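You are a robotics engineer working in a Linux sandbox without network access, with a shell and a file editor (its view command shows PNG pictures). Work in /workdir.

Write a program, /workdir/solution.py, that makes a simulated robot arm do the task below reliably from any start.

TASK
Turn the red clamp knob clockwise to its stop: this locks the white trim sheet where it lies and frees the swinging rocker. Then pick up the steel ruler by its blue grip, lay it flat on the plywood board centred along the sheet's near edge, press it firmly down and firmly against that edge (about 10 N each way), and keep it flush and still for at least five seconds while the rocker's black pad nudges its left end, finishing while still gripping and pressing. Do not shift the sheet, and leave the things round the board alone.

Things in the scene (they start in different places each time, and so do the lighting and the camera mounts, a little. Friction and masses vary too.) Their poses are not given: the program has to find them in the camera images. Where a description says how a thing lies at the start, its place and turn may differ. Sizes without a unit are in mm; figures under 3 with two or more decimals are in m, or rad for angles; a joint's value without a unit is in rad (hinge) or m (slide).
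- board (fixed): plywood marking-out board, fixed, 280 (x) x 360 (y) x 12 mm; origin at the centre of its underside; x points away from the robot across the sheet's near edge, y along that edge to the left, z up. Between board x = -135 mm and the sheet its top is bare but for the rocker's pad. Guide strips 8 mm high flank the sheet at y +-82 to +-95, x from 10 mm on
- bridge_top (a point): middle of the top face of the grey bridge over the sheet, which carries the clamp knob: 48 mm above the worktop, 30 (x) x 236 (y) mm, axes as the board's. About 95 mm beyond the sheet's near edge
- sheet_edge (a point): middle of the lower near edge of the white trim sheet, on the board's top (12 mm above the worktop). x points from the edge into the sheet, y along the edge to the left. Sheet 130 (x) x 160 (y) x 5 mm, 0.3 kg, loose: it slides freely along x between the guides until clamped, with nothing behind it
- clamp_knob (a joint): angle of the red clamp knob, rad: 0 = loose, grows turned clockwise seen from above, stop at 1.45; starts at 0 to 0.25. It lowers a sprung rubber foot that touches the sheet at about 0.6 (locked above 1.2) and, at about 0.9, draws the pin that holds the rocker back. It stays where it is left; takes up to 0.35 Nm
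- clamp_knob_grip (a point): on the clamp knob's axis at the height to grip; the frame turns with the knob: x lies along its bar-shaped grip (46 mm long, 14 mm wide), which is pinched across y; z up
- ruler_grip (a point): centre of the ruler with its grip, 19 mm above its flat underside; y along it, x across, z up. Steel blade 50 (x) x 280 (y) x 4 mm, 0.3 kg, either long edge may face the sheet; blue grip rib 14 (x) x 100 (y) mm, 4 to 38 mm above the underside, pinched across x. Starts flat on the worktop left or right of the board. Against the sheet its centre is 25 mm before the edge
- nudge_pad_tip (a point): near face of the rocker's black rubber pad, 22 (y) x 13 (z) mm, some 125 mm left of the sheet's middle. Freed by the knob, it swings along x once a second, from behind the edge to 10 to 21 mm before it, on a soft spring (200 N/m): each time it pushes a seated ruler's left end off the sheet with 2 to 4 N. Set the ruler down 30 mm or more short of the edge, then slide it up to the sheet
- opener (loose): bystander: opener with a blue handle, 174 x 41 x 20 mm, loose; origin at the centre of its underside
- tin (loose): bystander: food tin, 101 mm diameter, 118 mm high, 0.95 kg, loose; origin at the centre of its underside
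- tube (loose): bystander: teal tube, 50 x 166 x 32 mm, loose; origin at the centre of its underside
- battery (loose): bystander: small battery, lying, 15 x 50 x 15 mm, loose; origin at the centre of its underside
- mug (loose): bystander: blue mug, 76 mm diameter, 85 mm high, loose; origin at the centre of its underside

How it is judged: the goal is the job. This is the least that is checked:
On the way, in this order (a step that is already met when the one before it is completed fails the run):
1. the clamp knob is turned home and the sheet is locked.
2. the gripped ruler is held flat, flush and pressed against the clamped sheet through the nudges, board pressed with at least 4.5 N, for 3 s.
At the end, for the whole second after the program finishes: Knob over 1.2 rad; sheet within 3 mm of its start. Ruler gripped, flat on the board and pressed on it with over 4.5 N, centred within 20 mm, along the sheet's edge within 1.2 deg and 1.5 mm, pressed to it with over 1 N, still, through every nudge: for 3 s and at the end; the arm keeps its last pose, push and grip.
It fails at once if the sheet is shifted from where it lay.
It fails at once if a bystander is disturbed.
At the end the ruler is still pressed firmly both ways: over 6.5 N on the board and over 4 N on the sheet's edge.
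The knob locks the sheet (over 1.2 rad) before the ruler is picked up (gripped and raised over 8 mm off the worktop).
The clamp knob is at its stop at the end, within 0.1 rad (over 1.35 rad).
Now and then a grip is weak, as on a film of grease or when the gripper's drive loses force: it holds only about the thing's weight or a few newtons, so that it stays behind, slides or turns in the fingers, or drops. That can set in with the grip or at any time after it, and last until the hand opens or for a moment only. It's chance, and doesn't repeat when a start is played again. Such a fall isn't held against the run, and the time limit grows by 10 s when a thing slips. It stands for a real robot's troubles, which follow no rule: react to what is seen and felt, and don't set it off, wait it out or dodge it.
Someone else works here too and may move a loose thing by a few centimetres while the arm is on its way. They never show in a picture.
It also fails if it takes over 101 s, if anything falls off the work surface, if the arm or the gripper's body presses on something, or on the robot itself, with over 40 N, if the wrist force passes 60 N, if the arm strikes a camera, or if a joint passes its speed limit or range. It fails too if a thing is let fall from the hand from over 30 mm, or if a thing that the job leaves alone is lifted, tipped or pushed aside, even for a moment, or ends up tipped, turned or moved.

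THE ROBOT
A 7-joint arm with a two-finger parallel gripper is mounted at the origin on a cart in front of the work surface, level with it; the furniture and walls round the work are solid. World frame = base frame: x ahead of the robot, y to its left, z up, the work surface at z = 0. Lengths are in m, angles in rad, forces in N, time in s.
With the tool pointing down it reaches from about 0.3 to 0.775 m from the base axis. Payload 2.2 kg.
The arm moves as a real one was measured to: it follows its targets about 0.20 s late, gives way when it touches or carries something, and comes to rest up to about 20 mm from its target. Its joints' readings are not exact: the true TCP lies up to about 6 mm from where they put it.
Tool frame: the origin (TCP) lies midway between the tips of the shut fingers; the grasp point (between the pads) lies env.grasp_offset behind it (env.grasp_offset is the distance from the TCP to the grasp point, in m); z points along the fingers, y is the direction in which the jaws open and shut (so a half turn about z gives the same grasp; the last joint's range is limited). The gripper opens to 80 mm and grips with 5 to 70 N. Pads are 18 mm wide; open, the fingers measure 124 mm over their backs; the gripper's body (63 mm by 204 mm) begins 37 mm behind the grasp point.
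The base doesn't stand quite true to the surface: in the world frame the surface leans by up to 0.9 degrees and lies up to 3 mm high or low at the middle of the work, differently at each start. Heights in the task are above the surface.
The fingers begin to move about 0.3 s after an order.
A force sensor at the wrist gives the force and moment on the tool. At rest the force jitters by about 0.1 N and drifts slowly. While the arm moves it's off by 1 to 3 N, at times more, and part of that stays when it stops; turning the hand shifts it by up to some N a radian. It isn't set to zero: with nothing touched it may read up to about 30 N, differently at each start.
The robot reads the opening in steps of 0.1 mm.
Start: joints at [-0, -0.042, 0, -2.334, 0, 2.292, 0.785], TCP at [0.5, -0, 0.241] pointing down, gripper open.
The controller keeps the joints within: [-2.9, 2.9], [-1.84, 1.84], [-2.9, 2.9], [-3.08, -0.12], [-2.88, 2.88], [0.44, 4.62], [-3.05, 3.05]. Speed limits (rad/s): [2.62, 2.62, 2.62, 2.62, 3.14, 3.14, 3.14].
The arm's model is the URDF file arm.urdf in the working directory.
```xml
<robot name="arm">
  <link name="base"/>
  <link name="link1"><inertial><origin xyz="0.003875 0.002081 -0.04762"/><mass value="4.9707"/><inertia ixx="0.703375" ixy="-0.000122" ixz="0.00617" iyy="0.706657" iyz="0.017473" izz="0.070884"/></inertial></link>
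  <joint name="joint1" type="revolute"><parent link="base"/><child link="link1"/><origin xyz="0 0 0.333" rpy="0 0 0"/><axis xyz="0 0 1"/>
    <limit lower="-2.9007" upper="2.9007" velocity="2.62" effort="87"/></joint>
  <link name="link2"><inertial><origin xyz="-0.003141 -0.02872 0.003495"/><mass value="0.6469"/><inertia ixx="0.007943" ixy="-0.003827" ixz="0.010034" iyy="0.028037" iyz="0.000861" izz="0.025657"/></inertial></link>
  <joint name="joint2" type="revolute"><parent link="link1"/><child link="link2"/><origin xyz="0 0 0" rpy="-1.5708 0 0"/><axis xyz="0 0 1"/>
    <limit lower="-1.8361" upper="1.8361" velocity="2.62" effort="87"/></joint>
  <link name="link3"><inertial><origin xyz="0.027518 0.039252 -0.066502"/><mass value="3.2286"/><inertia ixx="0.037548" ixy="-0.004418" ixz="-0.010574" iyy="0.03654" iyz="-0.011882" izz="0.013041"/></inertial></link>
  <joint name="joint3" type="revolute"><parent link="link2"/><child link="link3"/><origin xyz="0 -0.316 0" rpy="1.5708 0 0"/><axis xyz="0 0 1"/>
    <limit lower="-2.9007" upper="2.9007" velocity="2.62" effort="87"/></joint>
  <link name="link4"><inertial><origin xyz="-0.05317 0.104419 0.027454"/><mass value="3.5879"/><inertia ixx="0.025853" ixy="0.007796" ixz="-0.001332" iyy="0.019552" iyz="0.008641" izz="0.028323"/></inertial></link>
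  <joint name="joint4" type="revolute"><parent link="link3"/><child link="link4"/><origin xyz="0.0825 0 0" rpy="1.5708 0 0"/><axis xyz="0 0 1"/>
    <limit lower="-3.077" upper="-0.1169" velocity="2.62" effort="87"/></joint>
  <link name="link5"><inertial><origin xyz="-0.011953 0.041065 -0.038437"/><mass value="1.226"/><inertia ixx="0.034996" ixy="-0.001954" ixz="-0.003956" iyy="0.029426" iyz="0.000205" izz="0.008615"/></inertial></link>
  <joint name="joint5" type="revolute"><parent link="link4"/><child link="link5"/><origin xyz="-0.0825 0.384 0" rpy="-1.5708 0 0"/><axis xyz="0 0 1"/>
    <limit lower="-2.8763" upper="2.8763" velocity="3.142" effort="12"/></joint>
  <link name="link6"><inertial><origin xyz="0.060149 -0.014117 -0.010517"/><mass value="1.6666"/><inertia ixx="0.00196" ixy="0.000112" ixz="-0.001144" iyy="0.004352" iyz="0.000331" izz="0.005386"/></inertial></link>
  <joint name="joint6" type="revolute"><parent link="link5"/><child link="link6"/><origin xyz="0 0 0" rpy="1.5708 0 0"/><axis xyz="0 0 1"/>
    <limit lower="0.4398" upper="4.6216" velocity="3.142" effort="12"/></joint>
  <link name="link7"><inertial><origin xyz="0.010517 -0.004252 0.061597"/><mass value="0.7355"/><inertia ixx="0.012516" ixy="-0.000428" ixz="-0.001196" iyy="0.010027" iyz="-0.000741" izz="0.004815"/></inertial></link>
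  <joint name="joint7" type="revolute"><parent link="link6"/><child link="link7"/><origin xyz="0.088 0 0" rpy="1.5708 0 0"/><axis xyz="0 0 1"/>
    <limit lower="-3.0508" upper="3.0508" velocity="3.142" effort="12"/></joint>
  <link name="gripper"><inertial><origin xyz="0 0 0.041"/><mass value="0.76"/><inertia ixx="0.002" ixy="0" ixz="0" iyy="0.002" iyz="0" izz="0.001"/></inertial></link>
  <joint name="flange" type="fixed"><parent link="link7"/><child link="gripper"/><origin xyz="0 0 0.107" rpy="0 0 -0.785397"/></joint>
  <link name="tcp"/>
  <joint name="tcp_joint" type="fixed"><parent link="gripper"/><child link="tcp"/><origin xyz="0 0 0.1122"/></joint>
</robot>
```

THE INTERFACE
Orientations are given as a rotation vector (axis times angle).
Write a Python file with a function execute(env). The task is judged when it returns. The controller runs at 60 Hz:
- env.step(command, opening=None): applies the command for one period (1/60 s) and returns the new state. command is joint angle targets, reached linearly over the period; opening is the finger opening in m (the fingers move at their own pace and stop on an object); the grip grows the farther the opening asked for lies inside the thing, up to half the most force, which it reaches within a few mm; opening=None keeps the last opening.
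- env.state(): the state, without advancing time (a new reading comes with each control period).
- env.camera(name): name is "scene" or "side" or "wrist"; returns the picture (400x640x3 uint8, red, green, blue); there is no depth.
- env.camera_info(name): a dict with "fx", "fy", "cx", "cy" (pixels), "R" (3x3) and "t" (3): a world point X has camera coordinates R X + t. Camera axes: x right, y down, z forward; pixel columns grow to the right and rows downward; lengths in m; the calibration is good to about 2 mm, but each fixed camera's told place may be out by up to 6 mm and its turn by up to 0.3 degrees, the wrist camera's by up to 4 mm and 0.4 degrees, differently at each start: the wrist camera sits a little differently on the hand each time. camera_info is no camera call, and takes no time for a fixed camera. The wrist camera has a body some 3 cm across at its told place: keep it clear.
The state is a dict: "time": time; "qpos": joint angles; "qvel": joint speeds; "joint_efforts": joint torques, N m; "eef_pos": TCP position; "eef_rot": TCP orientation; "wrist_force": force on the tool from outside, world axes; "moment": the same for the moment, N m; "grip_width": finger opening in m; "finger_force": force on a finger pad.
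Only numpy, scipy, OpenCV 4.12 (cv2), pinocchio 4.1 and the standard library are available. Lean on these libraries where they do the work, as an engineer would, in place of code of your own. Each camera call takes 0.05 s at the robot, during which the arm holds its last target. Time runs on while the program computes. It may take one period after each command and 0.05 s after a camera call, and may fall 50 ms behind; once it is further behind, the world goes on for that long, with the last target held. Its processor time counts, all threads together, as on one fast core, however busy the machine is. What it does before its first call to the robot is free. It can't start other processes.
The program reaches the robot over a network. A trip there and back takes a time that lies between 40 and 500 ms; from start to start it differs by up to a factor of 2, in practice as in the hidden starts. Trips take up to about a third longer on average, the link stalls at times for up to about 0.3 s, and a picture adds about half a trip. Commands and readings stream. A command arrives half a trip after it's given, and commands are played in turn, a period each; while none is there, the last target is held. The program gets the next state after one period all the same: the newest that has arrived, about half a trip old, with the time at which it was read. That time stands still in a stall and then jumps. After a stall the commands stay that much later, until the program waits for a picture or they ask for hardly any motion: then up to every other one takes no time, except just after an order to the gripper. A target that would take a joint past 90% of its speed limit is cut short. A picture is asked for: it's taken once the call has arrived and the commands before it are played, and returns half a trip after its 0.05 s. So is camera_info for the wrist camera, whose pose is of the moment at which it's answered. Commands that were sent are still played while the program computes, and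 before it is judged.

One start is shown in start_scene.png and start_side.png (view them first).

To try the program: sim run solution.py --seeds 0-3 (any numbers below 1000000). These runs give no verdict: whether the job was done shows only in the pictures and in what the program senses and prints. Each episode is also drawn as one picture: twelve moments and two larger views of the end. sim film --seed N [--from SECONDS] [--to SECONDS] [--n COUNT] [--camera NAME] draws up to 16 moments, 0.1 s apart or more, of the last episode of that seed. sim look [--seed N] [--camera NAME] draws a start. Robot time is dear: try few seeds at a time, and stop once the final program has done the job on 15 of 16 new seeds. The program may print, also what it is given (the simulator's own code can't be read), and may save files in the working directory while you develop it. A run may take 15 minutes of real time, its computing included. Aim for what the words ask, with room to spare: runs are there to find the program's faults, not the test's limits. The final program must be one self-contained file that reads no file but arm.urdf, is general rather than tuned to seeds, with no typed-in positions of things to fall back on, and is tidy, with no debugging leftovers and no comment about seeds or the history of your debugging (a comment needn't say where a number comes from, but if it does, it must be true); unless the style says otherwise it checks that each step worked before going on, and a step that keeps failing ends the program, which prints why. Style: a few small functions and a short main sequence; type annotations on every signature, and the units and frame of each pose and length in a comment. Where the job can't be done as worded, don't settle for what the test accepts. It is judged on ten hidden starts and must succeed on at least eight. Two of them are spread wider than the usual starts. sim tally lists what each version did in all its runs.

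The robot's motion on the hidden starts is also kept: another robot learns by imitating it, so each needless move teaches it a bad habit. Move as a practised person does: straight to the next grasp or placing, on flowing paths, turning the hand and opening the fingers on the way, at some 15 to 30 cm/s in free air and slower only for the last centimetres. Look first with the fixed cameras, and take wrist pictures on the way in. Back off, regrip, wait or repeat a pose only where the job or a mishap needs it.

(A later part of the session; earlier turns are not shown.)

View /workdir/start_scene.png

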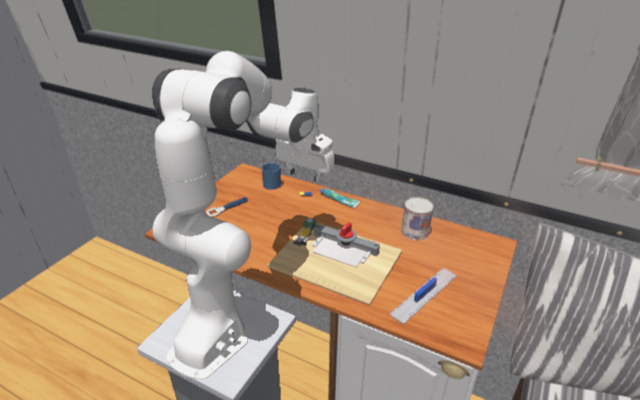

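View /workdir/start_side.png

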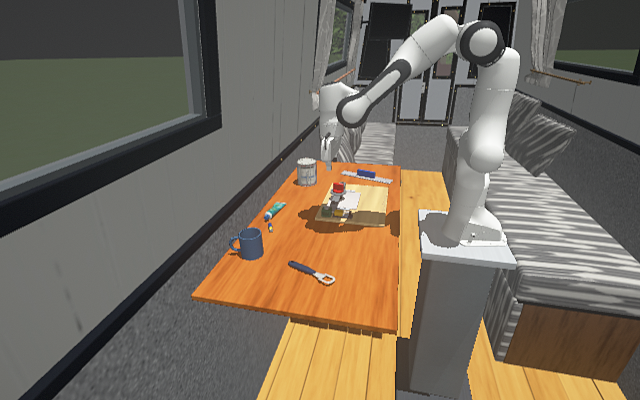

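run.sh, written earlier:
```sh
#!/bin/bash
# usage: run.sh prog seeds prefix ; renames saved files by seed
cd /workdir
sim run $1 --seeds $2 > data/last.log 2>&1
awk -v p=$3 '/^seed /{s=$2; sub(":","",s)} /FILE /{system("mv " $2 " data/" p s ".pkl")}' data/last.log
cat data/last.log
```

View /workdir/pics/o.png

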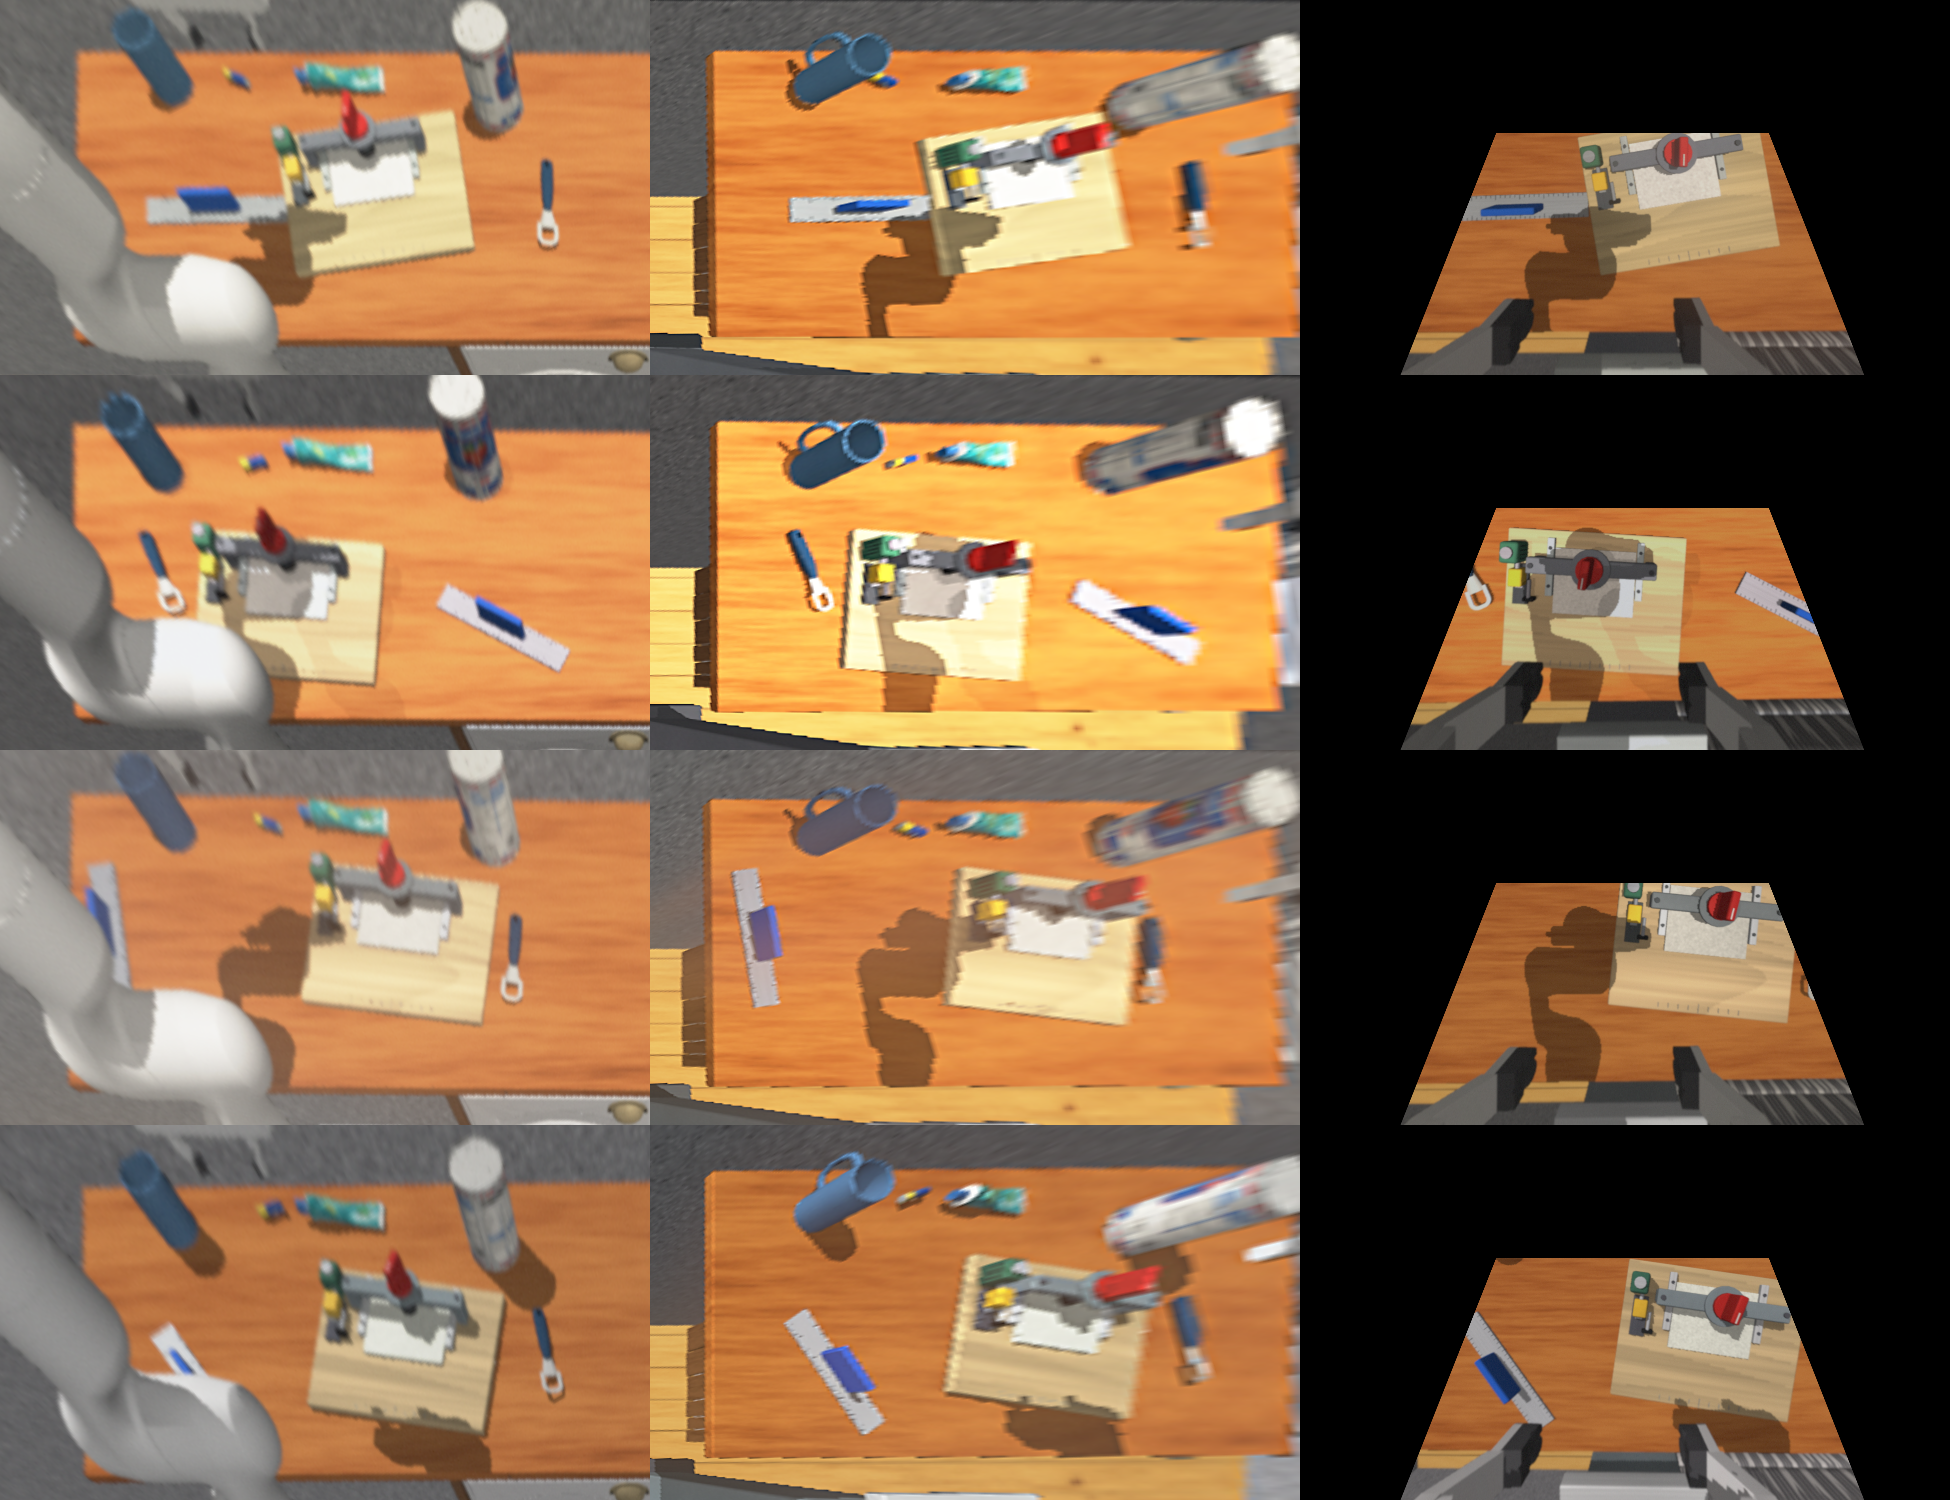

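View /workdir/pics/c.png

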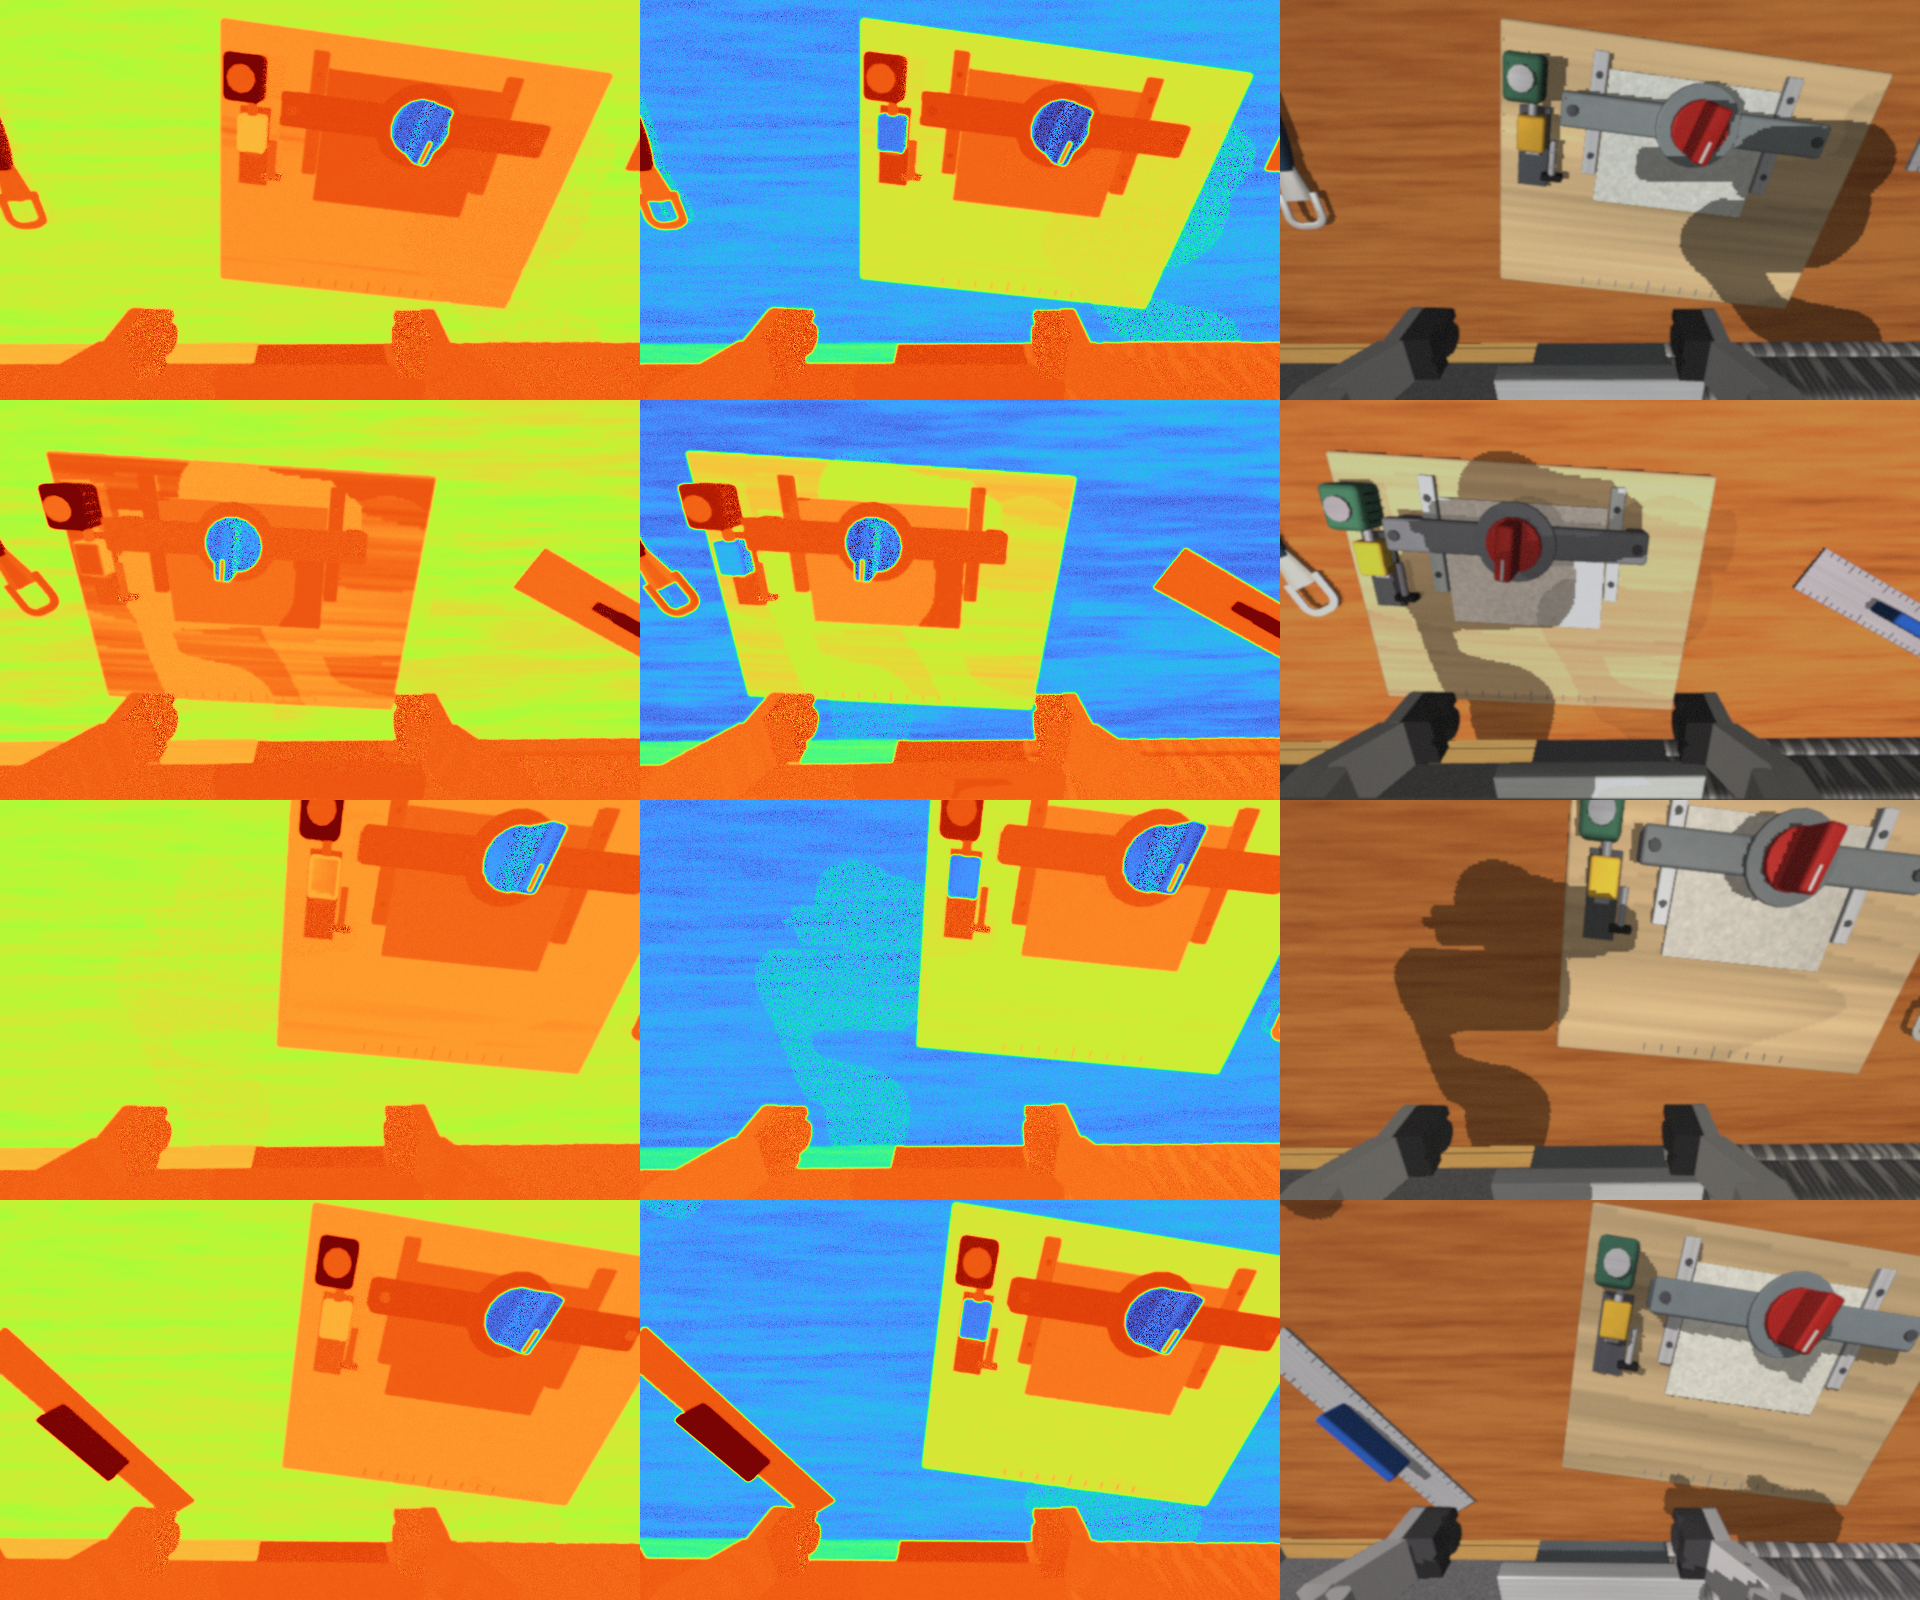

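```bash
cd /workdir; cat > dev/probe1.py <<'E'
import numpy as np, pickle, os, pinocchio as pin
from scipy.spatial.transform import Rotation as Rot
M=pin.buildModelFromUrdf('arm.urdf'); D=M.createData(); F=M.getFrameId('tcp')
Q0=np.array([0,-0.042,0,-2.334,0,2.292,0.785])
def fk(q):
    pin.framesForwardKinematics(M,D,q); return D.oMf[F].copy()
def ik(p,R,q):
    q=q.copy()
    for _ in range(4):
        T=fk(q); e=np.r_[p-T.translation,pin.log3(R@T.rotation.T)]
        J=pin.computeFrameJacobian(M,D,q,F,pin.LOCAL_WORLD_ALIGNED)
        J=np.delete(J,2,1); q+=np.insert(np.linalg.solve(J,e),2,0)
    return q
def down(yaw,pitch=0): return Rot.from_euler('ZYX',[yaw,pitch,np.pi]).as_matrix()
def execute(env):
    log=[];pics=[]; q=Q0.copy(); T=fk(q); cur=np.r_[T.translation,0,0]
    def step(op=None):
        s=env.step(q,op); log.append((q.copy(),s)); return s
    def go(tgt,dur,op=None,wait=1.0,stop=None):
        nonlocal q,cur
        a=cur.copy(); tgt=np.array(tgt,float); n=int(dur*60)
        for i in range(1,n+1):
            u=i/n; u=u**3*(10-15*u+6*u*u) if stop is None else u
            cur=a+(tgt-a)*u
            q=ik(cur[:3],down(cur[3],cur[4]),q); s=step(op)
            if stop and stop(s): break
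        for i in range(int(wait*60)): s=step()
        print(np.round(cur,4),np.round(1e3*(s['eef_pos']-cur[:3]),1),np.round(np.degrees(pin.log3(pin.exp3(s['eef_rot'])@down(cur[3],cur[4]).T)),2),np.round(s['wrist_force'],1),np.round(s['moment'],2))
        return s
    def pic():
        t0=env.state()['time']; im=env.camera('wrist'); t1=env.state()['time']; pics.append((im,env.camera_info('wrist'),env.state(),t0,t1))
    go(cur,0.3,wait=0.2); pic()
    go([0.53,-0.07,0.16,-0.3,0],1.0); pic()
    go([0.55,-0.07,0.16,0,0.6],1.2); pic()
    go([0.52,-0.12,0.14,-1.7,0.5],1.8); pic()
    go([0.44,0.0,0.12,1.5,0],2.5); pic()
    go([0.40,-0.35,0.12,-0.3,0],2.0); pic()
    s=go([0.39,-0.03,0.06,-1.7,0],2.0,op=0.0); pic()
    f0=s['wrist_force'].copy()
    s=go([0.39,-0.03,-0.04,-1.7,0],5.0,stop=lambda s:s['wrist_force'][2]-f0[2]>12)
    c=cur.copy()
    go(c+[0.02,0,0,0,0],1.5); go(c+[0,0,0,0,0],1.5)
    go(c+[0,0,0.04,0,0],2.0)
    pickle.dump((log,pics),open(f'/workdir/data/tmp_{os.getpid()}.pkl','wb'))
    print(f'FILE data/tmp_{os.getpid()}.pkl')
E
dev/run.sh dev/probe1.py 2 p
```

```text
seed 2: ran (32.44 s, 0.05 s of it while the program computed)
  peaks (forces smoothed over 0.04 s; joint_speed as a share of its limit): {'wrist_N': 24.55, 'joint_speed': 0.6}; upsets: ['ruler was moved 19 mm at 14.6 s']
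  printed:
    [0.5    0.     0.2414 0.     0.    ] [-1.5 -0.  -5.6] [-0.    0.65 -0.  ] [-0.2 -2.2 -8.7] [ 0.14 -0.01 -0.  ]
    [ 0.53 -0.07  0.16 -0.3   0.  ] [-7.   0.2 -5.9] [0.14 1.27 0.72] [-0.4 -2.2 -8.5] [ 0.14 -0.07 -0.  ]
    [ 0.55 -0.07  0.16  0.    0.6 ] [-2.5  1.5 -6.6] [ 0.07 -0.58 -1.27] [-0.3 -2.3 -8.7] [ 0.12 -0.79 -0.02]
    [ 0.52 -0.12  0.14 -1.7   0.5 ] [  1.   -0.8 -10.4] [0.13 1.14 1.68] [-0.6 -2.4 -8.8] [-0.73 -0.09  0.04]
    [0.44 0.   0.12 1.5  0.  ] [ 1.1 -3.3 -9.1] [-0.75  1.75 -0.49] [-0.1 -2.  -8.5] [ 0.02  0.12 -0.03]
    [ 0.4  -0.35  0.12 -0.3   0.  ] [-5.1  2.  -5.3] [-0.51  0.41  1.04] [-0.4 -2.1 -8.5] [ 0.16 -0.05  0.01]
    [ 0.39 -0.03  0.06 -1.7   0.  ] [-0.5 -1.4 -7. ] [-0.03  1.66  0.99] [-0.7 -2.3 -8.5] [-0.03 -0.21  0.04]
    [ 0.39  -0.03   0.006 -1.7    0.   ] [-6.9 -0.1  6. ] [0.11 1.26 0.99] [-6.4 -2.1  1.9] [0.09 1.   0.05]
    [ 0.41  -0.03   0.006 -1.7    0.   ] [-26.6  -0.1   6.1] [0.12 1.5  0.92] [-15.9  -1.3  10.8] [0.28 3.05 0.06]
    [ 0.39  -0.03   0.006 -1.7    0.   ] [-6.9 -0.1  6. ] [0.11 1.35 0.92] [-7.1 -1.8  3.9] [0.15 1.13 0.05]
    [ 0.39  -0.03   0.046 -1.7    0.   ] [  2.5  -1.2 -10.4] [-0.05  0.37  0.91] [-0.7 -2.3 -8.6] [-0.03 -0.18  0.04]
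    FILE data/tmp_1139.pkl
seed 2 drawn, picture: /workdir/pics/film_13_2.png
1 run
```

```bash
cd /workdir; python -c "import matplotlib; print(matplotlib.__version__)"; cat > dev/plot.py <<'E'
import numpy as np, cv2
COL=[(0,0,220),(0,150,0),(220,0,0),(0,150,220),(200,0,200),(150,150,0),(0,0,0)]
def plot(panels,path,W=1600,H=230):
    out=[]
    for name,t,Y in panels:
        Y=np.asarray(Y,float); Y=Y[:,None] if Y.ndim==1 else Y; t=np.asarray(t)
        im=np.full((H,W,3),255,'u1'); lo,hi=np.nanmin(Y),np.nanmax(Y); hi+=1e-9
        X=lambda v:60+(v-t[0])/(t[-1]-t[0])*(W-70); V=lambda v:H-18-(v-lo)/(hi-lo)*(H-36)
        st=10**np.floor(np.log10((hi-lo)/2)); st*=(1 if (hi-lo)/st<8 else 2 if (hi-lo)/st<14 else 5)
        for v in np.arange(np.ceil(lo/st)*st,hi,st):
            cv2.line(im,(60,int(V(v))),(W,int(V(v))),(220,220,220)); cv2.putText(im,f'{v:.3g}' if abs(v)>1e-9 else '0',(2,int(V(v))+4),0,0.4,(0,0,0))
        for v in np.arange(np.ceil(t[0]),t[-1],1):
            cv2.line(im,(int(X(v)),0),(int(X(v)),H),(230,230,230)); cv2.putText(im,f'{v:.0f}',(int(X(v)),H-3),0,0.4,(0,0,0))
        for k in range(Y.shape[1]): cv2.polylines(im,[np.c_[X(t),V(Y[:,k])].astype('i4')],False,COL[k%7],1,cv2.LINE_AA)
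        cv2.putText(im,name,(70,14),0,0.5,(0,0,0)); out.append(im)
    cv2.imwrite(path,np.vstack(out))
E
cat > dev/a1.py <<'E'
import sys; sys.path.insert(0,'dev')
from probe1 import *; from plot import plot; import cv2
log,pics=pickle.load(open('data/p2.pkl','rb'))
qc=np.array([l[0] for l in log]); g=lambda k:np.array([l[1][k] for l in log]); t=g('time')
pc=np.array([fk(q).translation for q in qc])
plot([('qerr',t,g('qpos')-qc),('qerr lag18',t[18:],g('qpos')[18:]-qc[:-18]),('perr18 mm',t[18:],1e3*(g('eef_pos')[18:]-pc[:-18])),('F',t,g('wrist_force')),('M',t,g('moment')),('dt',t[1:],np.diff(t).clip(0,.1)),('w',t,g('grip_width'))],'pics/a.png')
for p in pics: print(p[3],p[4]-p[3],p[2]['time']-p[4])
for p in pics[:3]:
    T=fk(p[2]['qpos']); C=pin.SE3(p[1]['R'],p[1]['t']).inverse(); print(T.inverse()*C)
ims=[p[0] for p in pics][1:7]
cv2.imwrite('pics/b.png',np.vstack([np.hstack(ims[:3]),np.hstack(ims[3:])])[:,:,::-1])
E
python dev/a1.py
```

View /workdir/pics/a.png

View /workdir/pics/b.png

```text
0.45 0.21669999999999995 0.10830000000000006
2.775 0.2250000000000001 0.10000000000000009
5.2917 0.22500000000000053 0.10829999999999984
8.4167 0.24160000000000004 0.1166999999999998
12.2667 0.21659999999999968 0.10839999999999961
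15.5833 0.22499999999999964 0.10840000000000138
18.9 0.2917000000000023 0.09999999999999787
  R =
0.000203676   -0.925193   -0.379496
   0.999999  0.00071989 -0.00121836
 0.00140041   -0.379496    0.925192
  p =   0.082904  0.0150878 -0.0918093

  R =
0.000223071   -0.925189   -0.379506
   0.999999 0.000735857 -0.00120614
 0.00139517   -0.379505    0.925189
  p =  0.0829024  0.0150822 -0.0918018

  R =
 0.00022133   -0.925189   -0.379506
   0.999999 0.000736649 -0.00121266
  0.0014015   -0.379505    0.925188
  p =  0.0829002  0.0150783 -0.0918053

Traceback (most recent call last):
  File "<string>", line 1, in <module>
    import matplotlib; print(matplotlib.__version__)
    ^^^^^^^^^^^^^^^^^
ModuleNotFoundError: No module named 'matplotlib'
```

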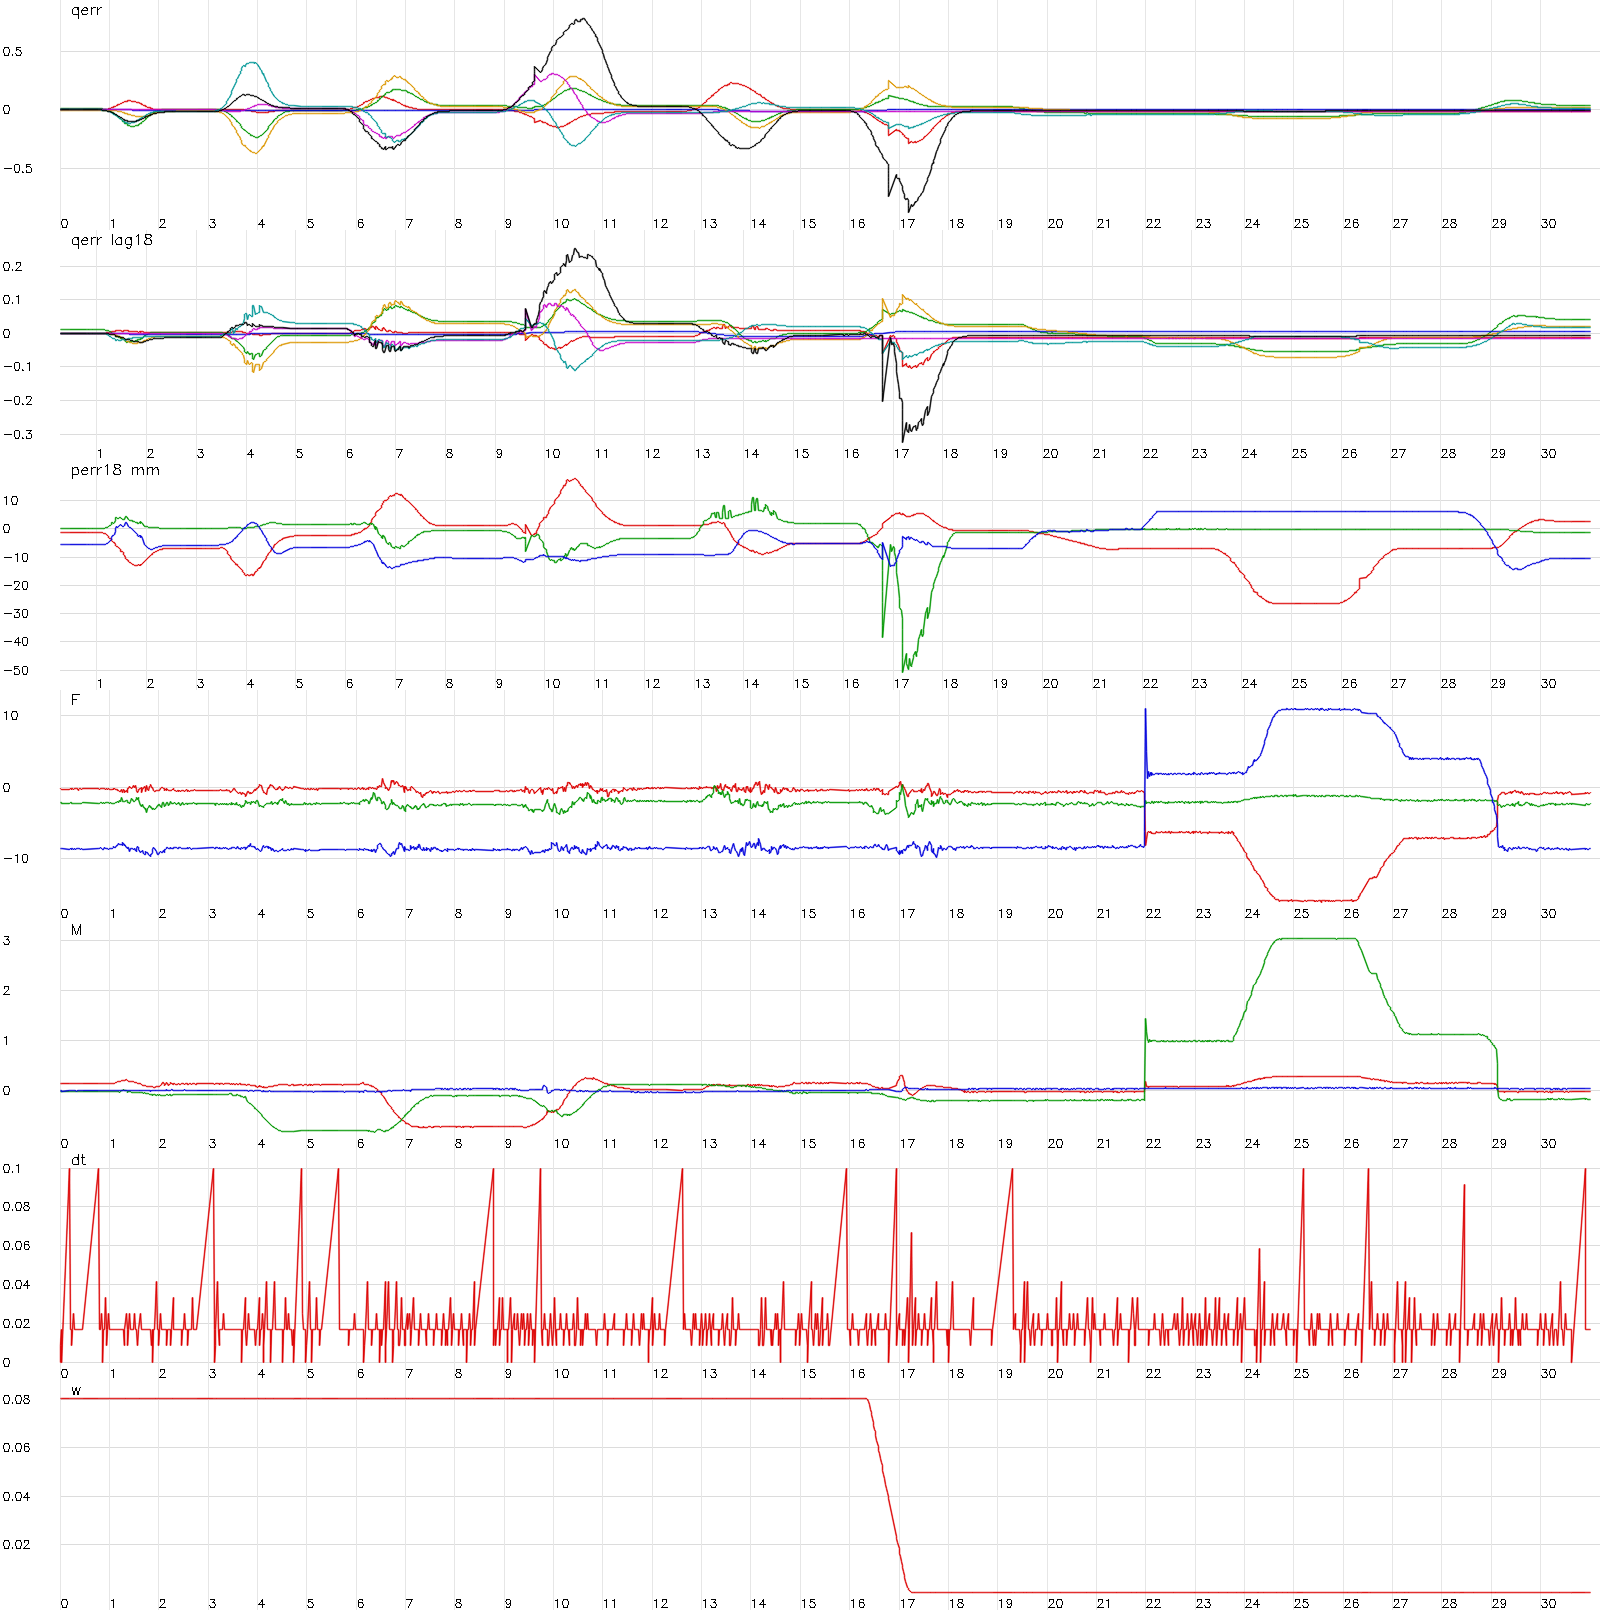

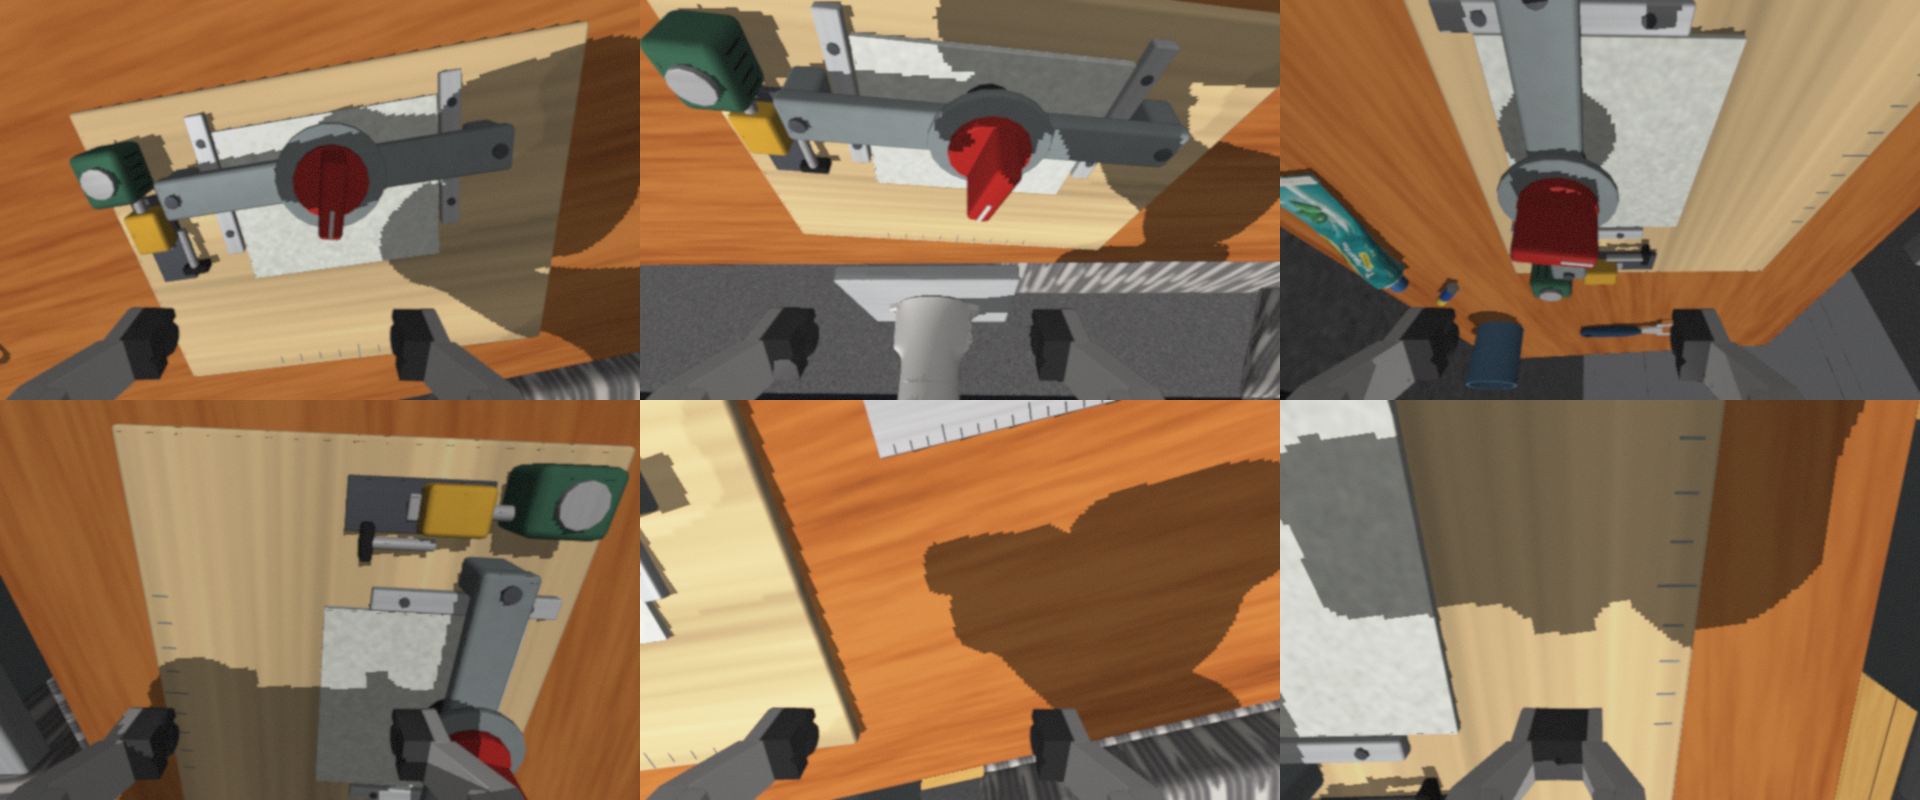

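```bash
cd /workdir; cat > dev/a2.py <<'E'
import sys; sys.path.insert(0,'dev')
from probe1 import *; from plot import plot; import cv2
np.set_printoptions(precision=3,suppress=True,linewidth=160)
log,pics=pickle.load(open('data/p2.pkl','rb'))
qc=np.array([l[0] for l in log]); g=lambda k:np.array([l[1][k] for l in log]); t=g('time')
q=g('qpos');v=g('qvel');tau=g('joint_efforts');Fw=g('wrist_force')
G=np.array([pin.computeGeneralizedGravity(M,D,x).copy() for x in q])
idx=[i for i in range(40,len(t)-1) if np.ptp(qc[i-40:i+1],axis=0).max()<1e-6 and np.abs(qc[i+1]-qc[i]).max()>0]+[20,len(t)-1]
for i in idx:
    J=pin.computeFrameJacobian(M,D,q[i],F,pin.LOCAL_WORLD_ALIGNED)
    e=qc[i]-q[i]
    print(f'{t[i]:.1f} e',e,' tau-g',(tau-G)[i-10:i].mean(0),'JtF',J[:3].T@(Fw[i]-Fw[5]))
    K=np.diag([40,30,50,25,35,25,10])+J.T@np.diag([400,400,400,15,15,15])@J
    K2=np.diag([40,30,50,25,35,25,10])+J.T@np.diag([750,750,750,15,15,15])@J
    print('     Ke400',K@e+J[:3].T@(Fw[i]-Fw[5]),'Ke750',K2@e+J[:3].T@(Fw[i]-Fw[5]))
plot([('tau-g',t,tau-G),('v',t,v)],'pics/a.png',H=400)
im=np.hstack([cv2.resize(pics[1][0][100:260,250:410],None,fx=4,fy=4,interpolation=cv2.INTER_CUBIC),cv2.resize(pics[2][0][70:230,270:430],None,fx=4,fy=4,interpolation=cv2.INTER_CUBIC),cv2.resize(pics[3][0][130:290,200:360],None,fx=4,fy=4,interpolation=cv2.INTER_CUBIC)])
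cv2.imwrite('pics/b.png',(255*(im/255)**0.7).astype('u1')[:,:,::-1])
E
python dev/a2.py
```

View /workdir/pics/b.png

```text
2.8 e [-0.002 -0.003  0.003  0.009 -0.     0.01   0.014]  tau-g [-0.475 -1.692 -0.185  2.02   0.148  0.932  0.378] JtF [-0.032 -0.025 -0.034 -0.026 -0.004 -0.021 -0.   ]
     Ke400 [-0.145 -2.178  0.084  2.753  0.167  1.389  0.326] Ke750 [-0.016 -3.692  0.218  4.699  0.184  2.102  0.326]
5.3 e [ 0.001  0.006  0.002  0.027 -0.013 -0.03  -0.015]  tau-g [ 0.032 -1.209  0.217  1.743 -0.667 -0.712 -0.381] JtF [-0.044  0.051 -0.044 -0.023 -0.017  0.009 -0.   ]
     Ke400 [ 0.1   -1.259  0.05   1.724 -0.842 -0.754 -0.419] Ke750 [-0.116 -2.687 -0.183  2.8   -0.953 -0.649 -0.419]
8.4 e [-0.003 -0.036  0.004 -0.028  0.021  0.019  0.007]  tau-g [-1.022 -3.398 -0.524  0.412  1.164  0.779  0.36 ] JtF [-0.159  0.118 -0.175 -0.154 -0.051 -0.009  0.   ]
     Ke400 [-0.598 -3.392 -0.138  0.694  1.255  0.736  0.315] Ke750 [-0.485 -5.26   0.062  1.793  1.407  0.664  0.315]
12.3 e [ 0.01  -0.036 -0.004 -0.026  0.029  0.02  -0.028]  tau-g [ 0.58  -2.957  0.02   0.229  0.929  1.073 -0.368] JtF [ 0.091 -0.123  0.095  0.163  0.005  0.06  -0.   ]
     Ke400 [ 1.22  -3.182  0.664  0.962  1.019  1.242 -0.41 ] Ke750 [ 1.743 -4.517  1.213  1.821  1.05   1.431 -0.41 ]
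15.6 e [-0.008 -0.     0.009  0.019  0.017 -0.02   0.005]  tau-g [-0.759 -1.16   0.12   2.035  0.885 -0.147  0.36 ] JtF [-0.006 -0.066 -0.006 -0.004 -0.    -0.015 -0.   ]
     Ke400 [-0.209 -1.626  0.645  2.26   0.929  0.127  0.328] Ke750 [ 0.126 -2.988  1.001  3.833  0.953  0.689  0.328]
18.9 e [ 0.012 -0.027 -0.006 -0.021  0.017  0.023  0.007]  tau-g [ 0.095 -2.12  -0.61   0.072  0.833  1.125  0.368] JtF [-0.077  0.064 -0.086 -0.214  0.005 -0.086  0.   ]
     Ke400 [ 0.362 -2.31  -0.391  0.503  0.829  1.202  0.326] Ke750 [ 0.56  -3.31  -0.168  1.214  0.815  1.44   0.326]
23.0 e [ 0.012  0.032 -0.006  0.014  0.016  0.04   0.007]  tau-g [ 0.025  1.193 -0.67   1.015  0.843  1.307  0.361] JtF [-0.163 -2.1   -0.191 -1.465  0.021 -0.476  0.   ]
     Ke400 [ 0.166 -1.458 -0.604  0.395  0.839  1.264  0.324] Ke750 [ 0.269 -1.44  -0.478  1.422  0.825  1.633  0.324]
23.0 e [ 0.012  0.032 -0.006  0.014  0.016  0.04   0.007]  tau-g [ 0.021  1.193 -0.674  1.014  0.845  1.311  0.357] JtF [-0.11  -2.129 -0.127 -1.395  0.013 -0.449 -0.   ]
     Ke400 [ 0.217 -1.487 -0.541  0.466  0.831  1.291  0.324] Ke750 [ 0.32  -1.469 -0.416  1.494  0.817  1.66   0.324]
25.5 e [ 0.015  0.055 -0.006  0.071  0.017  0.01   0.009]  tau-g [ 0.411  0.194 -0.401  6.232  0.775  1.508  0.371] JtF [-0.127 -2.48  -0.146 -5.275  0.008 -1.859 -0.   ]
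     Ke400 [ 0.568 -3.766 -0.293  2.785  0.786  0.982  0.333] Ke750 [ 0.847 -5.997  0.052  7.94   0.75   2.895  0.333]
25.5 e [ 0.015  0.055 -0.006  0.071  0.017  0.01   0.009]  tau-g [ 0.409  0.198 -0.405  6.23   0.774  1.508  0.371] JtF [-0.105 -2.443 -0.119 -5.299  0.004 -1.868  0.   ]
     Ke400 [ 0.589 -3.728 -0.268  2.76   0.782  0.973  0.333] Ke750 [ 0.867 -5.958  0.077  7.913  0.747  2.884  0.333]
28.0 e [ 0.012  0.032 -0.006  0.013  0.017  0.042  0.005]  tau-g [ 0.043  1.179 -0.659  0.972  0.812  1.381  0.35 ] JtF [-0.053 -2.641 -0.056 -1.473  0.003 -0.47  -0.   ]
     Ke400 [ 0.298 -2.022 -0.446  0.379  0.803  1.36   0.293] Ke750 [ 0.404 -2.002 -0.317  1.401  0.788  1.729  0.293]
28.0 e [ 0.012  0.032 -0.006  0.013  0.017  0.042  0.005]  tau-g [ 0.043  1.182 -0.655  0.97   0.811  1.384  0.348] JtF [-0.05  -2.627 -0.052 -1.501  0.003 -0.48   0.   ]
     Ke400 [ 0.3   -2.008 -0.444  0.352  0.803  1.35   0.294] Ke750 [ 0.405 -1.988 -0.316  1.374  0.789  1.718  0.294]
0.3 e [ 0.    -0.01  -0.     0.001 -0.     0.     0.   ]  tau-g [-0.281 -1.508 -0.297  1.042 -0.002  0.301  0.037] JtF [-0.051 -0.019 -0.051  0.043 -0.011  0.02  -0.   ]
     Ke400 [-0.046 -1.659 -0.055  1.437 -0.011  0.515 -0.   ] Ke750 [-0.046 -2.678 -0.055  2.482 -0.011  0.796 -0.   ]
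31.0 e [ 0.012 -0.042 -0.006 -0.019  0.017 -0.016  0.005]  tau-g [ 0.086 -2.749 -0.621 -0.037  0.807 -0.089  0.327] JtF [-0.07   0.126 -0.081 -0.252  0.008 -0.096  0.   ]
     Ke400 [ 0.3   -2.605 -0.459 -0.2    0.808 -0.247  0.292] Ke750 [ 0.421 -3.811 -0.317  0.185  0.793 -0.109  0.292]
```

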